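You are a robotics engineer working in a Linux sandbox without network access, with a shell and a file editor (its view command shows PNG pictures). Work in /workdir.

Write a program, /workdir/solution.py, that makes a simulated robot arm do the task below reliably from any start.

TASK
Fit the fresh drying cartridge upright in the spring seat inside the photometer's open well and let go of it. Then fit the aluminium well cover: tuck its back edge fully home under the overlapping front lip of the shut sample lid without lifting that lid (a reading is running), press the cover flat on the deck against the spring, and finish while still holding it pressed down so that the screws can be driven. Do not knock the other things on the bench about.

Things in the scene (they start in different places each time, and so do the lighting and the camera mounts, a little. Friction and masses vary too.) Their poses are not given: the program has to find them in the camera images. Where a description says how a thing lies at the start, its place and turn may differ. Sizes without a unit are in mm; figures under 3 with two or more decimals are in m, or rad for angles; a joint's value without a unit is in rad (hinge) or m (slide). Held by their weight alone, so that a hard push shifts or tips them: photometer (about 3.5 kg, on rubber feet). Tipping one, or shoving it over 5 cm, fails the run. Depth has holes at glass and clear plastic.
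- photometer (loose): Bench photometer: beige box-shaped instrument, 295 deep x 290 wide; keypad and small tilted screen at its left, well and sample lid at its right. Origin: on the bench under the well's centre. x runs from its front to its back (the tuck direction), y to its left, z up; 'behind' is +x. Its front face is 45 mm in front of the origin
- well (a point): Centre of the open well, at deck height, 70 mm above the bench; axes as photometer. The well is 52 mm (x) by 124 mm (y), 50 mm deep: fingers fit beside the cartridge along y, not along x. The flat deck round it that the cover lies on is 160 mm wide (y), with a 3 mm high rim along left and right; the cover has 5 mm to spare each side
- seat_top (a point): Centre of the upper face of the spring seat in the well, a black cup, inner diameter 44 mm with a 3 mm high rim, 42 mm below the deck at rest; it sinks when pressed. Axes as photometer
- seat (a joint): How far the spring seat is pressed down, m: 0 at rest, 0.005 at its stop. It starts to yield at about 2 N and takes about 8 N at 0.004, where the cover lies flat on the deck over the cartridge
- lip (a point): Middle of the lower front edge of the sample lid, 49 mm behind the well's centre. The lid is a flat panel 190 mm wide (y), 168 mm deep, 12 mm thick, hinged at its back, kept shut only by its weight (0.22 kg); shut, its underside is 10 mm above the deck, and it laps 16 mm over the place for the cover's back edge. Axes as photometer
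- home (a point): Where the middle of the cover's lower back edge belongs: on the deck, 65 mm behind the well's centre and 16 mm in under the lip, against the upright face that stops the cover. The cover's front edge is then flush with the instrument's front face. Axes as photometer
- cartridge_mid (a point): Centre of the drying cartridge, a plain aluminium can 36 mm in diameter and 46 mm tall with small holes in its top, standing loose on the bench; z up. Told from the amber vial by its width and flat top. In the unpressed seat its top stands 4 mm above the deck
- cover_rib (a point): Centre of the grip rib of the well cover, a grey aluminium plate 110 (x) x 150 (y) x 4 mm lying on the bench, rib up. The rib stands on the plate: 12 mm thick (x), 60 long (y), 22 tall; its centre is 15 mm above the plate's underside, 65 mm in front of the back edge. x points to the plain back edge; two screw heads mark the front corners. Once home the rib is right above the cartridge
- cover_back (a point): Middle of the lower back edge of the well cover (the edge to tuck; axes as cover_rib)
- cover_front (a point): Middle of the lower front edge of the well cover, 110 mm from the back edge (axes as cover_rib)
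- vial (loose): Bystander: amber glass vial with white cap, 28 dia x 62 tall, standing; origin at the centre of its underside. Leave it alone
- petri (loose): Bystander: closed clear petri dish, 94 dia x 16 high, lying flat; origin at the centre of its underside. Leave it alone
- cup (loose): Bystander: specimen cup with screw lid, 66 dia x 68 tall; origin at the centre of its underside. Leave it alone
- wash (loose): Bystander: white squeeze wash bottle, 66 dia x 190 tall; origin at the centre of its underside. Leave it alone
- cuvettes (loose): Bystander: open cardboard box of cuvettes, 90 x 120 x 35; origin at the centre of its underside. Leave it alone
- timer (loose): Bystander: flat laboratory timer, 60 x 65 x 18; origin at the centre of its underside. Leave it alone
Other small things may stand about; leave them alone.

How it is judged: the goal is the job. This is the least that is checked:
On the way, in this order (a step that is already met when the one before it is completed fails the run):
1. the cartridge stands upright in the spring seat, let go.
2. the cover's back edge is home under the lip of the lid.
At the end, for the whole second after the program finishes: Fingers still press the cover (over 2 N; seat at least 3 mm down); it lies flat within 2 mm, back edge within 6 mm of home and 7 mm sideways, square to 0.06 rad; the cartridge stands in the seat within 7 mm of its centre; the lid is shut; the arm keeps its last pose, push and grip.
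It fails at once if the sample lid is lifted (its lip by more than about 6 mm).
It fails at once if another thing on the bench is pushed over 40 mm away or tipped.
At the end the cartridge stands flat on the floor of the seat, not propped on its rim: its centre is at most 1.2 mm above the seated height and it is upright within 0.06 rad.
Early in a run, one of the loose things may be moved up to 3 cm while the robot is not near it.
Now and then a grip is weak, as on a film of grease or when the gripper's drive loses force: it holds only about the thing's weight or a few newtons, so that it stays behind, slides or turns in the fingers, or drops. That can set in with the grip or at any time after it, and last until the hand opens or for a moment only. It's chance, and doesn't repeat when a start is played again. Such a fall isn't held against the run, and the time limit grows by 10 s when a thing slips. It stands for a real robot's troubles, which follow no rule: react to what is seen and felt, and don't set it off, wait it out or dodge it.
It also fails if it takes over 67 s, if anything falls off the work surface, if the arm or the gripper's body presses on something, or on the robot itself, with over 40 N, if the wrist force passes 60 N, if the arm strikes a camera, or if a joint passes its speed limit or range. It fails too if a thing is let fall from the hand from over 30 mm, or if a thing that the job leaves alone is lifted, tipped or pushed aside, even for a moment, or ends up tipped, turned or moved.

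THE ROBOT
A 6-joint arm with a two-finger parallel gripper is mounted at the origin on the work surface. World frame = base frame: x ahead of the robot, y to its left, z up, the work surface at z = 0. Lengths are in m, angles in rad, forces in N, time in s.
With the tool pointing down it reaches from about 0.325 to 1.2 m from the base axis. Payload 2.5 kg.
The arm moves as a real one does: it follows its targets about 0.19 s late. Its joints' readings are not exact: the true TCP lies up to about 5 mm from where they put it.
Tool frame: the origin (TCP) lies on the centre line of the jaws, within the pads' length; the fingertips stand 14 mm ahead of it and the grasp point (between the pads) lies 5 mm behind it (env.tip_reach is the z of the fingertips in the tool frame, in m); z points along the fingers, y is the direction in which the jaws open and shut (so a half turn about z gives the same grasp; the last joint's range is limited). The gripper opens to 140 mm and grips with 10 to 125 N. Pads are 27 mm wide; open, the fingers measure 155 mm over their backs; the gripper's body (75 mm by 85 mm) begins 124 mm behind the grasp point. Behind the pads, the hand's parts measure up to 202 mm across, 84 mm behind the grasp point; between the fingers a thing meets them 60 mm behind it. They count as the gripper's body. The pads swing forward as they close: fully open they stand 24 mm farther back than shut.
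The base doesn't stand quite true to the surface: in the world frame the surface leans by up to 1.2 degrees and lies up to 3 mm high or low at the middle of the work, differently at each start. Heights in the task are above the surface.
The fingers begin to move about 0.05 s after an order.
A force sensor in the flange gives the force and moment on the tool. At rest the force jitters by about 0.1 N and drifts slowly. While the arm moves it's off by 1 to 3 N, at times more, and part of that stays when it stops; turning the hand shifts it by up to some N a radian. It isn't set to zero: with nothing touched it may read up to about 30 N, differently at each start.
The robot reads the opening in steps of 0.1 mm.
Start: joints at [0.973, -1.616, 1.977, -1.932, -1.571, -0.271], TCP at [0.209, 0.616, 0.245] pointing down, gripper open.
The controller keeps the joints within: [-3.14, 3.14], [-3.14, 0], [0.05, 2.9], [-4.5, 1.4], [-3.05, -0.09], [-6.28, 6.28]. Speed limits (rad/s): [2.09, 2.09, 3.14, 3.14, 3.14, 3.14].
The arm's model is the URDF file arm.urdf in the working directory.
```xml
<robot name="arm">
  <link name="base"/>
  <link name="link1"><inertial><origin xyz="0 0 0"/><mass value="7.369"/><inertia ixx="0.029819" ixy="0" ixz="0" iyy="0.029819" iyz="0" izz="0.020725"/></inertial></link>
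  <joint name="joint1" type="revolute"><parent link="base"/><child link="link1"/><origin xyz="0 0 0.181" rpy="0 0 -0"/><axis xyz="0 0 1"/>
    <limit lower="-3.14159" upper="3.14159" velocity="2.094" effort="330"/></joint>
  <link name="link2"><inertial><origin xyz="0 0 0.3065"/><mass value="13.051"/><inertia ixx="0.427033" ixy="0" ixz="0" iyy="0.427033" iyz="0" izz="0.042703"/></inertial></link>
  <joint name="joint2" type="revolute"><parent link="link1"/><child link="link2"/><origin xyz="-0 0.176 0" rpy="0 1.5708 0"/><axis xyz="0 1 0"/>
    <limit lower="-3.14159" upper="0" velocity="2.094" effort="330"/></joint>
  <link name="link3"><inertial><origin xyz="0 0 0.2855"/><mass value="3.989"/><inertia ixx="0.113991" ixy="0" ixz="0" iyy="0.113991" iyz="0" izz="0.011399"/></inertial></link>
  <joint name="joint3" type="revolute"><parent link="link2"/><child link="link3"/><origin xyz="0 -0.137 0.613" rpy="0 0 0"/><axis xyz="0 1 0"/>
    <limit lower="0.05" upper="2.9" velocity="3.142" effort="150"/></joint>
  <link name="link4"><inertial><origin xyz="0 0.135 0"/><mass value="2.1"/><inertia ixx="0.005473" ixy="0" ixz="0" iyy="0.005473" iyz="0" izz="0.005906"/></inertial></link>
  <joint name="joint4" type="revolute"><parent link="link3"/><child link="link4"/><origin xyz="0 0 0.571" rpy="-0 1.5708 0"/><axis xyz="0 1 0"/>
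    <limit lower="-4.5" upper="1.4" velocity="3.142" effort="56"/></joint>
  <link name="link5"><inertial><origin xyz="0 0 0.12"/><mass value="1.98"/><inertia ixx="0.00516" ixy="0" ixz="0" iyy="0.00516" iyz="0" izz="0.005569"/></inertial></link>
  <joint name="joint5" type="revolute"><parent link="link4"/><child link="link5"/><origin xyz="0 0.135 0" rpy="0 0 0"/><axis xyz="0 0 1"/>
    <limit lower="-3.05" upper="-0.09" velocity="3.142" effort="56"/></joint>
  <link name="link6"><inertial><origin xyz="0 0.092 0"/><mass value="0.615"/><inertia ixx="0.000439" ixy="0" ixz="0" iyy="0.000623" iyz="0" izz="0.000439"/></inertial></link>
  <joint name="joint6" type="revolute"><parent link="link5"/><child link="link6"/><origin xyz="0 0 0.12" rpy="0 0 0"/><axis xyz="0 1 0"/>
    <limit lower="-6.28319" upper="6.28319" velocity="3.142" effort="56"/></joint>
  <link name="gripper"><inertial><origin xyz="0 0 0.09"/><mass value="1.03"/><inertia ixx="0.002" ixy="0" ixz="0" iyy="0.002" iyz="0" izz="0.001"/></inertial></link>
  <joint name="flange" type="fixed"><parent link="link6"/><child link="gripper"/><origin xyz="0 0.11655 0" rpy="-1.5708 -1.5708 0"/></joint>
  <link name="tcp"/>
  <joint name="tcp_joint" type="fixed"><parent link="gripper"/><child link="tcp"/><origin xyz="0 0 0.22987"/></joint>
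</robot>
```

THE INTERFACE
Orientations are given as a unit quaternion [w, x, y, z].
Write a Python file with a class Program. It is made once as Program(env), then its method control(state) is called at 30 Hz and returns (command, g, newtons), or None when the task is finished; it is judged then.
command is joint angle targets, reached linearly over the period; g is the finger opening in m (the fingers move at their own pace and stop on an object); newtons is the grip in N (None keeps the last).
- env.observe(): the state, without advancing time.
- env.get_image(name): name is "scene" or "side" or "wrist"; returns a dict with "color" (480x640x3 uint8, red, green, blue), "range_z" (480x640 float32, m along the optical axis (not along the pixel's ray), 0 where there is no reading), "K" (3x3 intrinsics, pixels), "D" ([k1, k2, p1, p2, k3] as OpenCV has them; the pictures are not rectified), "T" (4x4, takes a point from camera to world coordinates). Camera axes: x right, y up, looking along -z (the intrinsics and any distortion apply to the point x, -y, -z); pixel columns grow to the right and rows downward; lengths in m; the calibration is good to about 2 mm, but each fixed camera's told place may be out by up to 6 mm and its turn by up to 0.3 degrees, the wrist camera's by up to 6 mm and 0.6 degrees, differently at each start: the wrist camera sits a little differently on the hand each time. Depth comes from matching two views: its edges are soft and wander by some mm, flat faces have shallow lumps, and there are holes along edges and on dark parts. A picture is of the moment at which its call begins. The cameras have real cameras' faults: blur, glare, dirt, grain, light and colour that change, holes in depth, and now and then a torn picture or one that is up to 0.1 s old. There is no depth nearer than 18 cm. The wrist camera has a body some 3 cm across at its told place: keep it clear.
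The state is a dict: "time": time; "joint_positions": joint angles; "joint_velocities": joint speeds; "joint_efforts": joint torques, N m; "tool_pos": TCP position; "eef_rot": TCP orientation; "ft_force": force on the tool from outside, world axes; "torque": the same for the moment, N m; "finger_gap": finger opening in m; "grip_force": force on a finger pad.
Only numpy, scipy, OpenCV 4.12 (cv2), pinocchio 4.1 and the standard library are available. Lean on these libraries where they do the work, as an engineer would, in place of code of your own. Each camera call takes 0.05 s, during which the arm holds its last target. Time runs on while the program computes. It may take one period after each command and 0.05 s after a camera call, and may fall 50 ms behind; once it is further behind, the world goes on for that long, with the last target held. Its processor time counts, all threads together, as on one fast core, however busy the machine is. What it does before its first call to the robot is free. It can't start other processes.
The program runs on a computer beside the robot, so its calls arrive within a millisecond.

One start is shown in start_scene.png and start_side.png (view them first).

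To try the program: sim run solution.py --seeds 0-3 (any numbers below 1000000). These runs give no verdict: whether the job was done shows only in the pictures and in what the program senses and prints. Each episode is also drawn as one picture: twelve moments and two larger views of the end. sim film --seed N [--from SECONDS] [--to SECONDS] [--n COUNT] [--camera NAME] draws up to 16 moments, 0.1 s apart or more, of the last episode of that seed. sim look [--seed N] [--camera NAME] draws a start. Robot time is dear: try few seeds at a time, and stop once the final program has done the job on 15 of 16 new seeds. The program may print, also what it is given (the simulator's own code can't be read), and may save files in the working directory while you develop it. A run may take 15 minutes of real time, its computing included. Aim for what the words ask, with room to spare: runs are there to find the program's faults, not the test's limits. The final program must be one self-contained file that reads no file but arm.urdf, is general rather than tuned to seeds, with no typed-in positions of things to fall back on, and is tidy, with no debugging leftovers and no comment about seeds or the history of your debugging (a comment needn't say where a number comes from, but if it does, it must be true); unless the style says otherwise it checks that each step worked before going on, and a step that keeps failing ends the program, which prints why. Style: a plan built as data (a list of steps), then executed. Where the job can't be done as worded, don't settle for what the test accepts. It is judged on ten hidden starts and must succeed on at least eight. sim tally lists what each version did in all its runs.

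View /workdir/start_scene.png

View /workdir/start_side.png

```bash
cd /workdir; ls -la; sim --help; cat arm.urdf | head -5; nproc; python3 -c "import matplotlib; print('mpl')"
```

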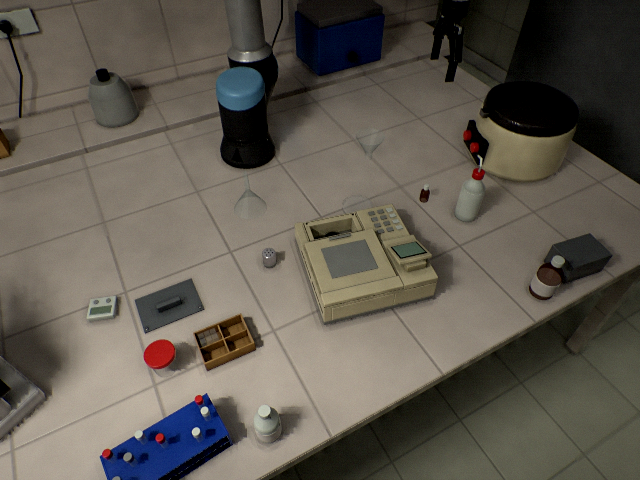

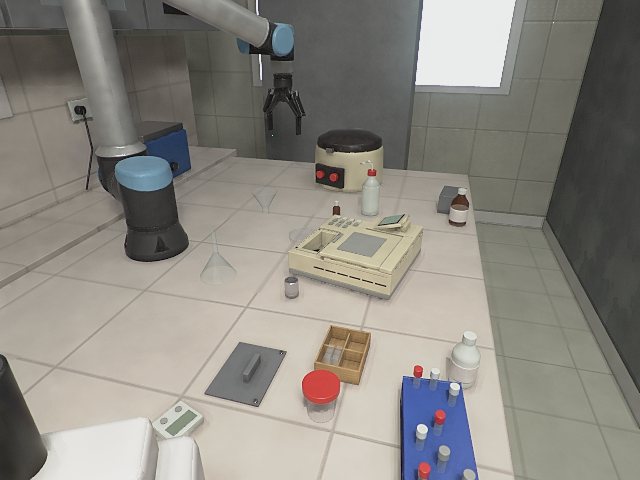

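```text
total 864
drwxr-xr-x  3 agent agent   4096 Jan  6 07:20 .
drwxr-xr-x 23 root  root    4096 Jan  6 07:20 ..
-rw-r--r--  1 agent agent   2862 Jan  1  1970 arm.urdf
drwxr-xr-x  2 agent agent   4096 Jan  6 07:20 pics
-rw-r--r--  1 agent agent 484702 Jan  1  1970 start_scene.png
-rw-r--r--  1 agent agent 380730 Jan  1  1970 start_side.png
usage: sim [-h] {run,look,film,tally} ...

positional arguments:
  {run,look,film,tally}

options:
  -h, --help            show this help message and exit
<robot name="arm">
  <link name="base"/>
  <link name="link1"><inertial><origin xyz="0 0 0"/><mass value="7.369"/><inertia ixx="0.029819" ixy="0" ixz="0" iyy="0.029819" iyz="0" izz="0.020725"/></inertial></link>
  <joint name="joint1" type="revolute"><parent link="base"/><child link="link1"/><origin xyz="0 0 0.181" rpy="0 0 -0"/><axis xyz="0 0 1"/>
    <limit lower="-3.14159" upper="3.14159" velocity="2.094" effort="330"/></joint>
4
Traceback (most recent call last):
  File "<string>", line 1, in <module>
    import matplotlib; print('mpl')
    ^^^^^^^^^^^^^^^^^
ModuleNotFoundError: No module named 'matplotlib'
```

```bash
cd /workdir; sim run --help; sim look --help; sim film --help; ls pics; for s in 1 2 3 4; do sim look --seed $s; done; ls pics
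```

```text
usage: sim run [-h] [--seeds SEEDS] [--film] program

positional arguments:
  program

options:
  -h, --help     show this help message and exit
  --seeds SEEDS
  --film
usage: sim look [-h] [--seed SEED] [--camera CAMERA]

options:
  -h, --help       show this help message and exit
  --seed SEED
  --camera CAMERA
usage: sim film [-h] [--seed SEED] [--from START] [--to STOP] [--n N]
                [--camera CAMERA]

options:
  -h, --help       show this help message and exit
  --seed SEED
  --from START
  --to STOP
  --n N
  --camera CAMERA
picture: /workdir/pics/look_1.png
picture: /workdir/pics/look_2.png
picture: /workdir/pics/look_3.png
picture: /workdir/pics/look_4.png
look_1.png
look_2.png
look_3.png
look_4.png
```

View /workdir/pics/look_1.png

View /workdir/pics/look_2.png

View /workdir/pics/look_3.png

View /workdir/pics/look_4.png

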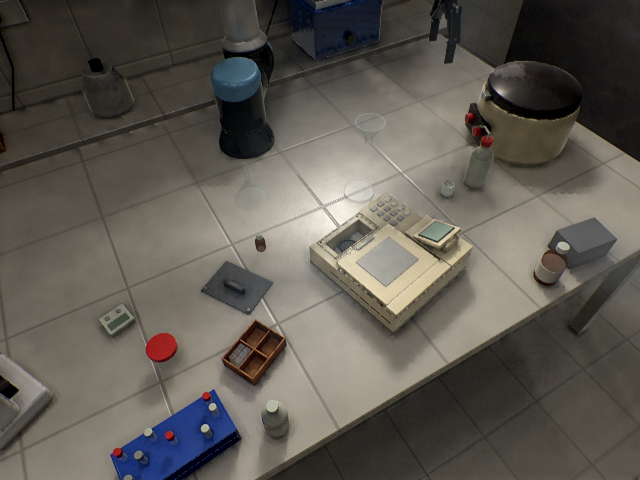

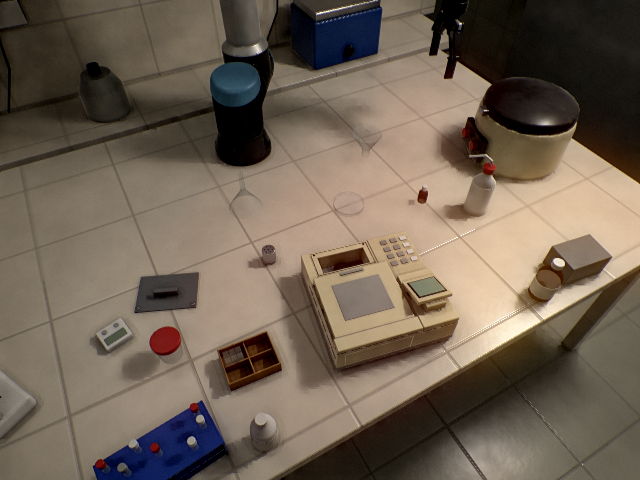

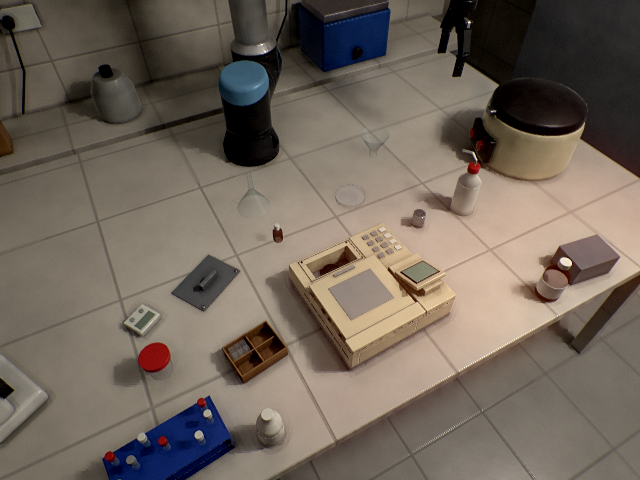

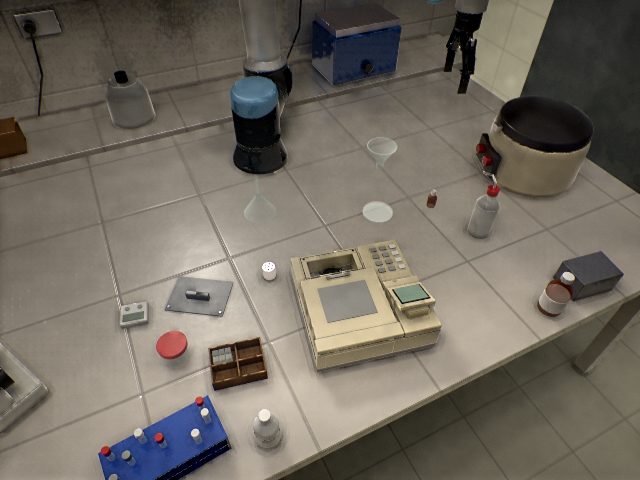

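```bash
cd /workdir; mkdir -p data; cat > cap0.py <<'E'
import numpy as np, pickle, time, os
class Program:
    def __init__(s, env):
        s.env=env
        print([a for a in dir(env) if not a.startswith('_')], env.tip_reach)
    def control(s, st):
        d={n:[s.env.get_image(n) for _ in range(2)] for n in ('scene','side','wrist')}
        d['st']=st
        print(st)
        for n in ('scene','side','wrist'): print(n,d[n][0]['K'],d[n][0]['D'],d[n][0]['T'])
        pickle.dump(d,open('data/start_%d.pkl'%int(time.time()*1000),'wb'))
        return None
E
time sim run cap0.py --seeds 0-3; ls data
```

```text
seed 0: ran (1.6 s)
  peaks (forces smoothed over 0.04 s; joint_speed as a share of its limit): {'wrist_N': 0.03, 'joint_speed': 0.0}
  printed:
    ['PlanningError', 'get_image', 'observe', 'tip_reach'] 0.014
    {'time': 0.0, 'joint_positions': array([ 0.97299803, -1.61630084,  1.97740369, -1.93189939, -1.57079959,
           -0.27100504]), 'joint_velocities': array([ 0.00020122, -0.00035683, -0.00052498, -0.00028375, -0.0008808 ,
            0.00015797]), 'joint_efforts': array([ 4.57283783e-02, -4.09233903e+01, -4.44476684e+01, -4.27263680e+00,
           -2.11431046e-02,  1.39946382e-02]), 'tool_pos': array([0.20866779, 0.6156078 , 0.24521165]), 'eef_rot': array([1.49438414e-06, 8.12713867e-01, 5.82662999e-01, 6.58203867e-07]), 'ft_force': array([  4.7367758 ,   8.84634789, -14.8011911 ]), 'torque': array([ 0.21884522, -0.27944269, -0.09583294]), 'grip_force': 0.0, 'finger_gap': 0.139944}
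    scene [[460.74666667   0.         322.04      ]
     [  0.         460.88666667 240.05333333]
     [  0.           0.           1.        ]] [0. 0. 0. 0. 0.] [[ 0.47800038 -0.65422691  0.58609111  1.26546732]
     [ 0.87823532  0.34475232 -0.33143409 -0.42813966]
     [ 0.01477683  0.67315153  0.73935692  0.9837775 ]
     [ 0.          0.          0.          1.        ]]
    side [[412.52   0.   319.5 ]
     [  0.   412.52 239.5 ]
     [  0.     0.     1.  ]] [-0.  0.  0.  0.  0.] [[ 0.97681667 -0.09228514  0.1931648   0.77593225]
     [ 0.21382212  0.46465003 -0.85929067 -1.0077706 ]
     [-0.01045427  0.88067236  0.4736105   0.62373973]
     [ 0.          0.          0.          1.        ]]
    wrist [[438.21333333   0.         319.5       ]
     [  0.         439.48       239.5       ]
     [  0.           0.           1.        ]] [-0.063  0.06   0.     0.     0.   ] [[ 9.47099228e-01  3.14395033e-01  6.44888785e-02  2.40591969e-01]
     [-3.20940073e-01  9.28232179e-01  1.88102344e-01  6.74564565e-01]
     [-7.22209511e-04 -1.98848650e-01  9.80029945e-01  4.55076299e-01]
     [ 0.00000000e+00  0.00000000e+00  0.00000000e+00  1.00000000e+00]]
seed 1: ran (1.6 s)
  peaks (forces smoothed over 0.04 s; joint_speed as a share of its limit): {'wrist_N': 0.03, 'joint_speed': 0.0}
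  printed:
    ['PlanningError', 'get_image', 'observe', 'tip_reach'] 0.014
    {'time': 0.0, 'joint_positions': array([ 0.97300052, -1.61629875,  1.97740025, -1.93190165, -1.57079905,
           -0.27099882]), 'joint_velocities': array([-2.57856325e-05,  1.65969133e-04,  1.43000749e-04, -2.73870938e-04,
            1.53666163e-03,  1.16277758e-04]), 'joint_efforts': array([-8.60597973e-01, -3.94288407e+01, -4.47698254e+01, -4.31285562e+00,
            2.40957600e-03,  3.26080588e-02]), 'tool_pos': array([0.20866768, 0.61561075, 0.24521287]), 'eef_rot': array([6.20184038e-07, 8.12714951e-01, 5.82661487e-01, 2.26277947e-06]), 'ft_force': array([ 1.2461619 , -8.61724326, -3.82164536]), 'torque': array([-0.08482859,  0.03861158, -0.09785751]), 'grip_force': 0.0, 'finger_gap': 0.139944}
    scene [[460.74666667   0.         322.04      ]
     [  0.         460.88666667 240.05333333]
     [  0.           0.           1.        ]] [0. 0. 0. 0. 0.] [[ 0.49366707 -0.65189183  0.5756126   1.26551891]
     [ 0.86939155  0.3861093  -0.30834712 -0.39533738]
     [-0.02124041  0.65265355  0.75735869  0.97499247]
     [ 0.          0.          0.          1.        ]]
    side [[412.52   0.   319.5 ]
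     [  0.   412.52 239.5 ]
     [  0.     0.     1.  ]] [-0.  0.  0.  0.  0.] [[ 0.96941382 -0.09354541  0.22690548  0.80256698]
     [ 0.2443086   0.45615028 -0.85571037 -1.00264387]
     [-0.02345522  0.88497242  0.46505233  0.62491709]
     [ 0.          0.          0.          1.        ]]
    wrist [[438.21333333   0.         319.5       ]
     [  0.         439.48       239.5       ]
     [  0.           0.           1.        ]] [-0.063  0.06   0.     0.     0.   ] [[ 9.47099199e-01  3.14395147e-01  6.44887520e-02  2.40591995e-01]
     [-3.20940159e-01  9.28232185e-01  1.88102166e-01  6.74564950e-01]
     [-7.22127238e-04 -1.98848441e-01  9.80029987e-01  4.55070248e-01]
     [ 0.00000000e+00  0.00000000e+00  0.00000000e+00  1.00000000e+00]]
seed 2: ran (1.6 s)
  peaks (forces smoothed over 0.04 s; joint_speed as a share of its limit): {'wrist_N': 0.02, 'joint_speed': 0.0}
  printed:
    ['PlanningError', 'get_image', 'observe', 'tip_reach'] 0.014
    {'time': 0.0, 'joint_positions': array([ 0.97300365, -1.61629862,  1.97740177, -1.93189955, -1.57080167,
           -0.27099692]), 'joint_velocities': array([-0.00029555, -0.00023675,  0.00057463, -0.00034531,  0.00105623,
           -0.00062002]), 'joint_efforts': array([ 2.60230804e-01, -4.13560208e+01, -4.43674224e+01, -4.26267791e+00,
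           -1.40923608e-02, -2.52066788e-02]), 'tool_pos': array([0.20866563, 0.6156096 , 0.24521154]), 'eef_rot': array([2.49630393e-06, 8.12714595e-01, 5.82661983e-01, 9.51823138e-07]), 'ft_force': array([ -0.35646073,  -3.13262126, -12.75088606]), 'torque': array([ 0.10901804,  0.17523851, -0.04452813]), 'grip_force': 0.0, 'finger_gap': 0.139944}
    scene [[460.74666667   0.         322.04      ]
     [  0.         460.88666667 240.05333333]
     [  0.           0.           1.        ]] [0. 0. 0. 0. 0.] [[ 0.48538294 -0.6616412   0.57151932  1.23419335]
     [ 0.873916    0.34774517 -0.33962349 -0.40450466]
     [ 0.02596581  0.66430733  0.7470084   0.9769109 ]
     [ 0.          0.          0.          1.        ]]
    side [[412.52   0.   319.5 ]
     [  0.   412.52 239.5 ]
     [  0.     0.     1.  ]] [-0.  0.  0.  0.  0.] [[ 0.97231661 -0.13202542  0.19279443  0.77497332]
     [ 0.23169008  0.43761736 -0.86879845 -1.00115252]
     [ 0.03033329  0.88941573  0.45609161  0.62264938]
     [ 0.          0.          0.          1.        ]]
    wrist [[438.21333333   0.         319.5       ]
     [  0.         439.48       239.5       ]
     [  0.           0.           1.        ]] [-0.063  0.06   0.     0.     0.   ] [[ 9.47099260e-01  3.14394912e-01  6.44890028e-02  2.40592263e-01]
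     [-3.20939980e-01  9.28232216e-01  1.88102320e-01  6.74573275e-01]
     [-7.22357713e-04 -1.98848667e-01  9.80029941e-01  4.55062440e-01]
     [ 0.00000000e+00  0.00000000e+00  0.00000000e+00  1.00000000e+00]]
seed 3: ran (1.6 s)
  peaks (forces smoothed over 0.04 s; joint_speed as a share of its limit): {'wrist_N': 0.04, 'joint_speed': 0.0}
  printed:
    ['PlanningError', 'get_image', 'observe', 'tip_reach'] 0.014
    {'time': 0.0, 'joint_positions': array([ 0.97300129, -1.61629909,  1.97739951, -1.93189992, -1.57079581,
           -0.27099995]), 'joint_velocities': array([-0.0002358 ,  0.00030149, -0.00079858,  0.00112031, -0.00111443,
           -0.00033366]), 'joint_efforts': array([ 1.04794975e+00, -4.16097242e+01, -4.43249489e+01, -4.21675236e+00,
            4.47926994e-02, -5.00659121e-03]), 'tool_pos': array([0.20866616, 0.61561136, 0.24521336]), 'eef_rot': array([-7.85970143e-07,  8.12714399e-01,  5.82662257e-01,  1.40220513e-06]), 'ft_force': array([4.23139425, 0.11283832, 0.64878915]), 'torque': array([-0.00255974, -0.05562686, -0.02261567]), 'grip_force': 0.0, 'finger_gap': 0.139944}
    scene [[460.74666667   0.         322.04      ]
     [  0.         460.88666667 240.05333333]
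     [  0.           0.           1.        ]] [0. 0. 0. 0. 0.] [[ 0.46956283 -0.67336132  0.57104753  1.23508184]
     [ 0.88282679  0.34981714 -0.31344031 -0.39680738]
     [ 0.01129637  0.65131598  0.75872254  0.99033979]
     [ 0.          0.          0.          1.        ]]
    side [[412.52   0.   319.5 ]
     [  0.   412.52 239.5 ]
     [  0.     0.     1.  ]] [-0.  0.  0.  0.  0.] [[ 0.96885112 -0.14428225  0.20127129  0.78076268]
     [ 0.24565289  0.4570805  -0.85482868 -0.99384372]
     [ 0.03133942  0.8776446   0.47828631  0.62163677]
     [ 0.          0.          0.          1.        ]]
    wrist [[438.21333333   0.         319.5       ]
     [  0.         439.48       239.5       ]
     [  0.           0.           1.        ]] [-0.063  0.06   0.     0.     0.   ] [[ 9.47099250e-01  3.14394995e-01  6.44887494e-02  2.40592104e-01]
     [-3.20940010e-01  9.28232191e-01  1.88102389e-01  6.74567582e-01]
     [-7.22083692e-04 -1.98848651e-01  9.80029945e-01  4.55072831e-01]
     [ 0.00000000e+00  0.00000000e+00  0.00000000e+00  1.00000000e+00]]
4 run
start_1799220090327.pkl
start_1799220090631.pkl
start_1799220090817.pkl
start_1799220092361.pkl

real	0m9.833s
user	0m0.032s
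sys	0m0.014s
```

```bash
cd /workdir; cat > tools.py <<'E'
import numpy as np, cv2, pickle, glob
def cloud(im):
    h,w=im['range_z'].shape
    uv=np.stack(np.meshgrid(np.arange(w),np.arange(h)),-1).reshape(-1,1,2).astype(np.float64)
    n=cv2.undistortPoints(uv,im['K'],np.asarray(im['D'],float)).reshape(h,w,2)
    z=im['range_z']
    P=np.stack([n[...,0]*z,-n[...,1]*z,-z],-1)
    return P@im['T'][:3,:3].T+im['T'][:3,3], z>0
def topview(im,x0,x1,y0,y1,res,zmax=0.1,zmin=-0.01):
    P,ok=cloud(im); p=P[ok]; c=im['color'][ok]
    o=np.argsort(p[:,2]); p=p[o]; c=c[o]
    H=int((x1-x0)/res);W=int((y1-y0)/res)
    i=((x1-p[:,0])/res).astype(int); j=((y1-p[:,1])/res).astype(int)
    m=(i>=0)&(i<H)&(j>=0)&(j<W)&(p[:,2]<0.25)
    C=np.zeros((H,W,3),np.uint8); Z=np.full((H,W),np.nan)
    C[i[m],j[m]]=c[m][:,::-1]; Z[i[m],j[m]]=p[m,2]
    D=cv2.applyColorMap(np.clip(np.nan_to_num((Z-zmin)/(zmax-zmin))*255,0,255).astype(np.uint8),cv2.COLORMAP_TURBO); D[np.isnan(Z)]=0
    return C,D
def zimg(im,zmin=-0.01,zmax=0.1):
    P,ok=cloud(im)
    D=cv2.applyColorMap(np.clip((P[...,2]-zmin)/(zmax-zmin)*255,0,255).astype(np.uint8),cv2.COLORMAP_TURBO); D[~ok]=0
    return D
E
python3 -c "
from tools import *
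f=sorted(glob.glob('data/start*'))
d=pickle.load(open(f[0],'rb'))
cv2.imwrite('a.png',np.vstack([np.hstack([d[n][0]['color'][...,::-1],zimg(d[n][0])]) for n in ('scene','side','wrist')]))
cv2.imwrite('b.png',np.vstack([np.hstack(topview(d[n][0],0.1,1.1,-0.8,0.7,0.003)) for n in ('scene','side')]))
"
```

View /workdir/a.png

View /workdir/b.png

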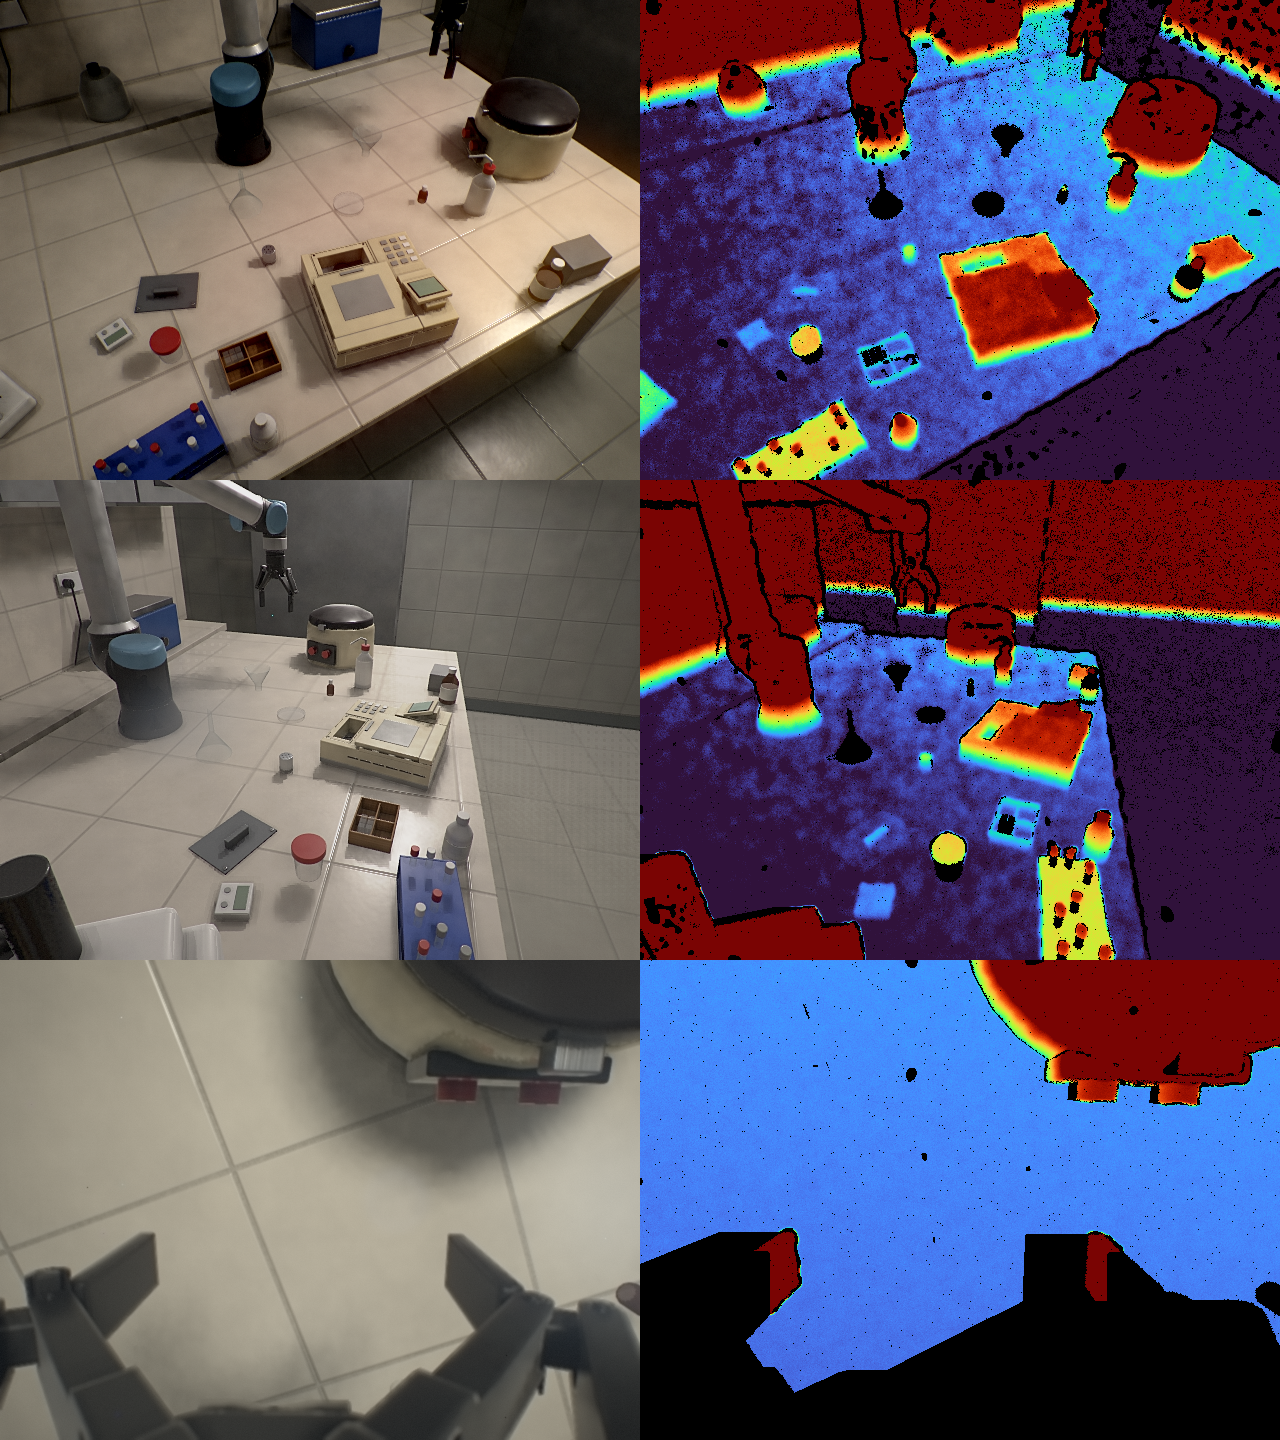

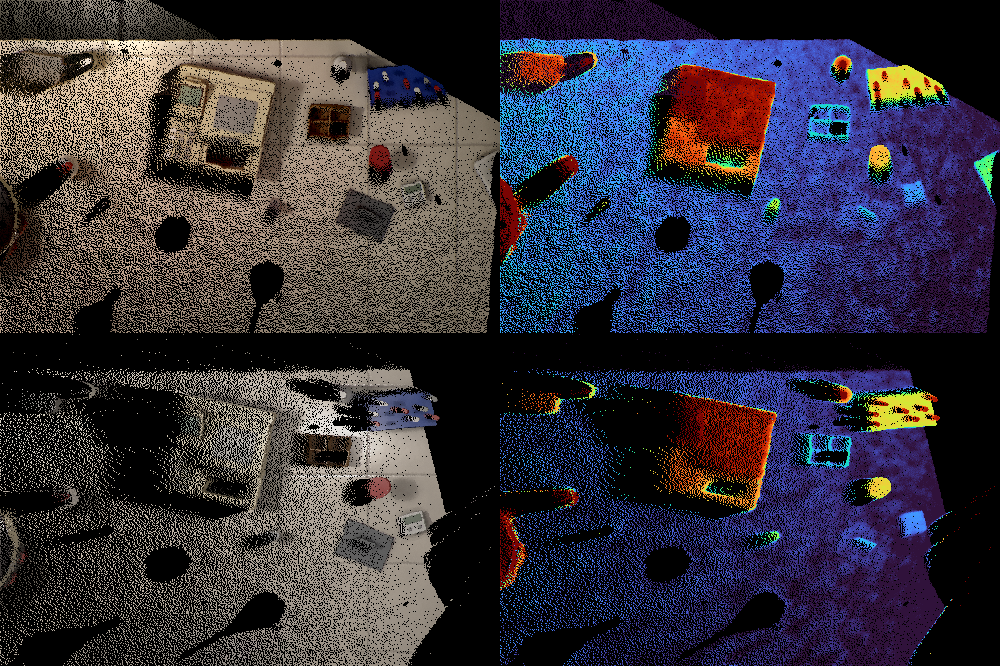

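```bash
cd /workdir; cat > t1.py <<'E'
from tools import *
def plane(p):
    A=np.c_[p[:,:2],np.ones(len(p))]; m=np.abs(p[:,2])<0.03
    for tol in (0.015,0.008,0.005,0.004):
        c=np.linalg.lstsq(A[m],p[m,2],rcond=None)[0]; m=np.abs(A@c-p[:,2])<tol
    return c,(A@c-p[:,2])[m].std()
rows=[]
for f in sorted(glob.glob('data/start*')):
    d=pickle.load(open(f,'rb')); row=[]
    for n in ('scene','side'):
        im=d[n][0]; P,ok=cloud(im); p=P[ok]; p=p[(p[:,0]>.25)&(p[:,0]<.95)&(abs(p[:,1])<.6)]
        c,s=plane(p[::7]); print(n,c,s)
        h=p[:,2]-p[:,:2]@c[:2]-c[2]
        res=.004; i=((.95-p[:,0])/res).astype(int); j=((.6-p[:,1])/res).astype(int)
        Z=np.full((176,301),-1.); np.maximum.at(Z,(i,j),h)
        D=cv2.applyColorMap(np.clip((Z+.005)/.06*255,0,255).astype(np.uint8),cv2.COLORMAP_TURBO); D[Z==-1]=0
        row.append(cv2.resize(D,None,fx=2.5,fy=2.5,interpolation=0))
    rows.append(np.hstack(row))
cv2.imwrite('a.png',np.vstack(rows))
E
python3 t1.py
```

View /workdir/a.png

```text
scene [0.00115653 0.01750172 0.00188002] 0.0020257292286300554
side [ 0.00727371  0.01464484 -0.00619001] 0.0017794015165067366
scene [-0.01497287  0.00033965  0.00109729] 0.0020487169229563124
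side [-0.01902433 -0.00025064  0.01075999] 0.0017610782241344887
scene [ 0.02005466  0.00415739 -0.01969397] 0.0020494351480980404
side [ 0.02122588  0.00180504 -0.01875861] 0.0018158934542261659
scene [-0.00386357  0.01550663  0.01210458] 0.0020325487223848923
side [-0.00493411  0.01322773  0.00572669] 0.0017859132257048139
```

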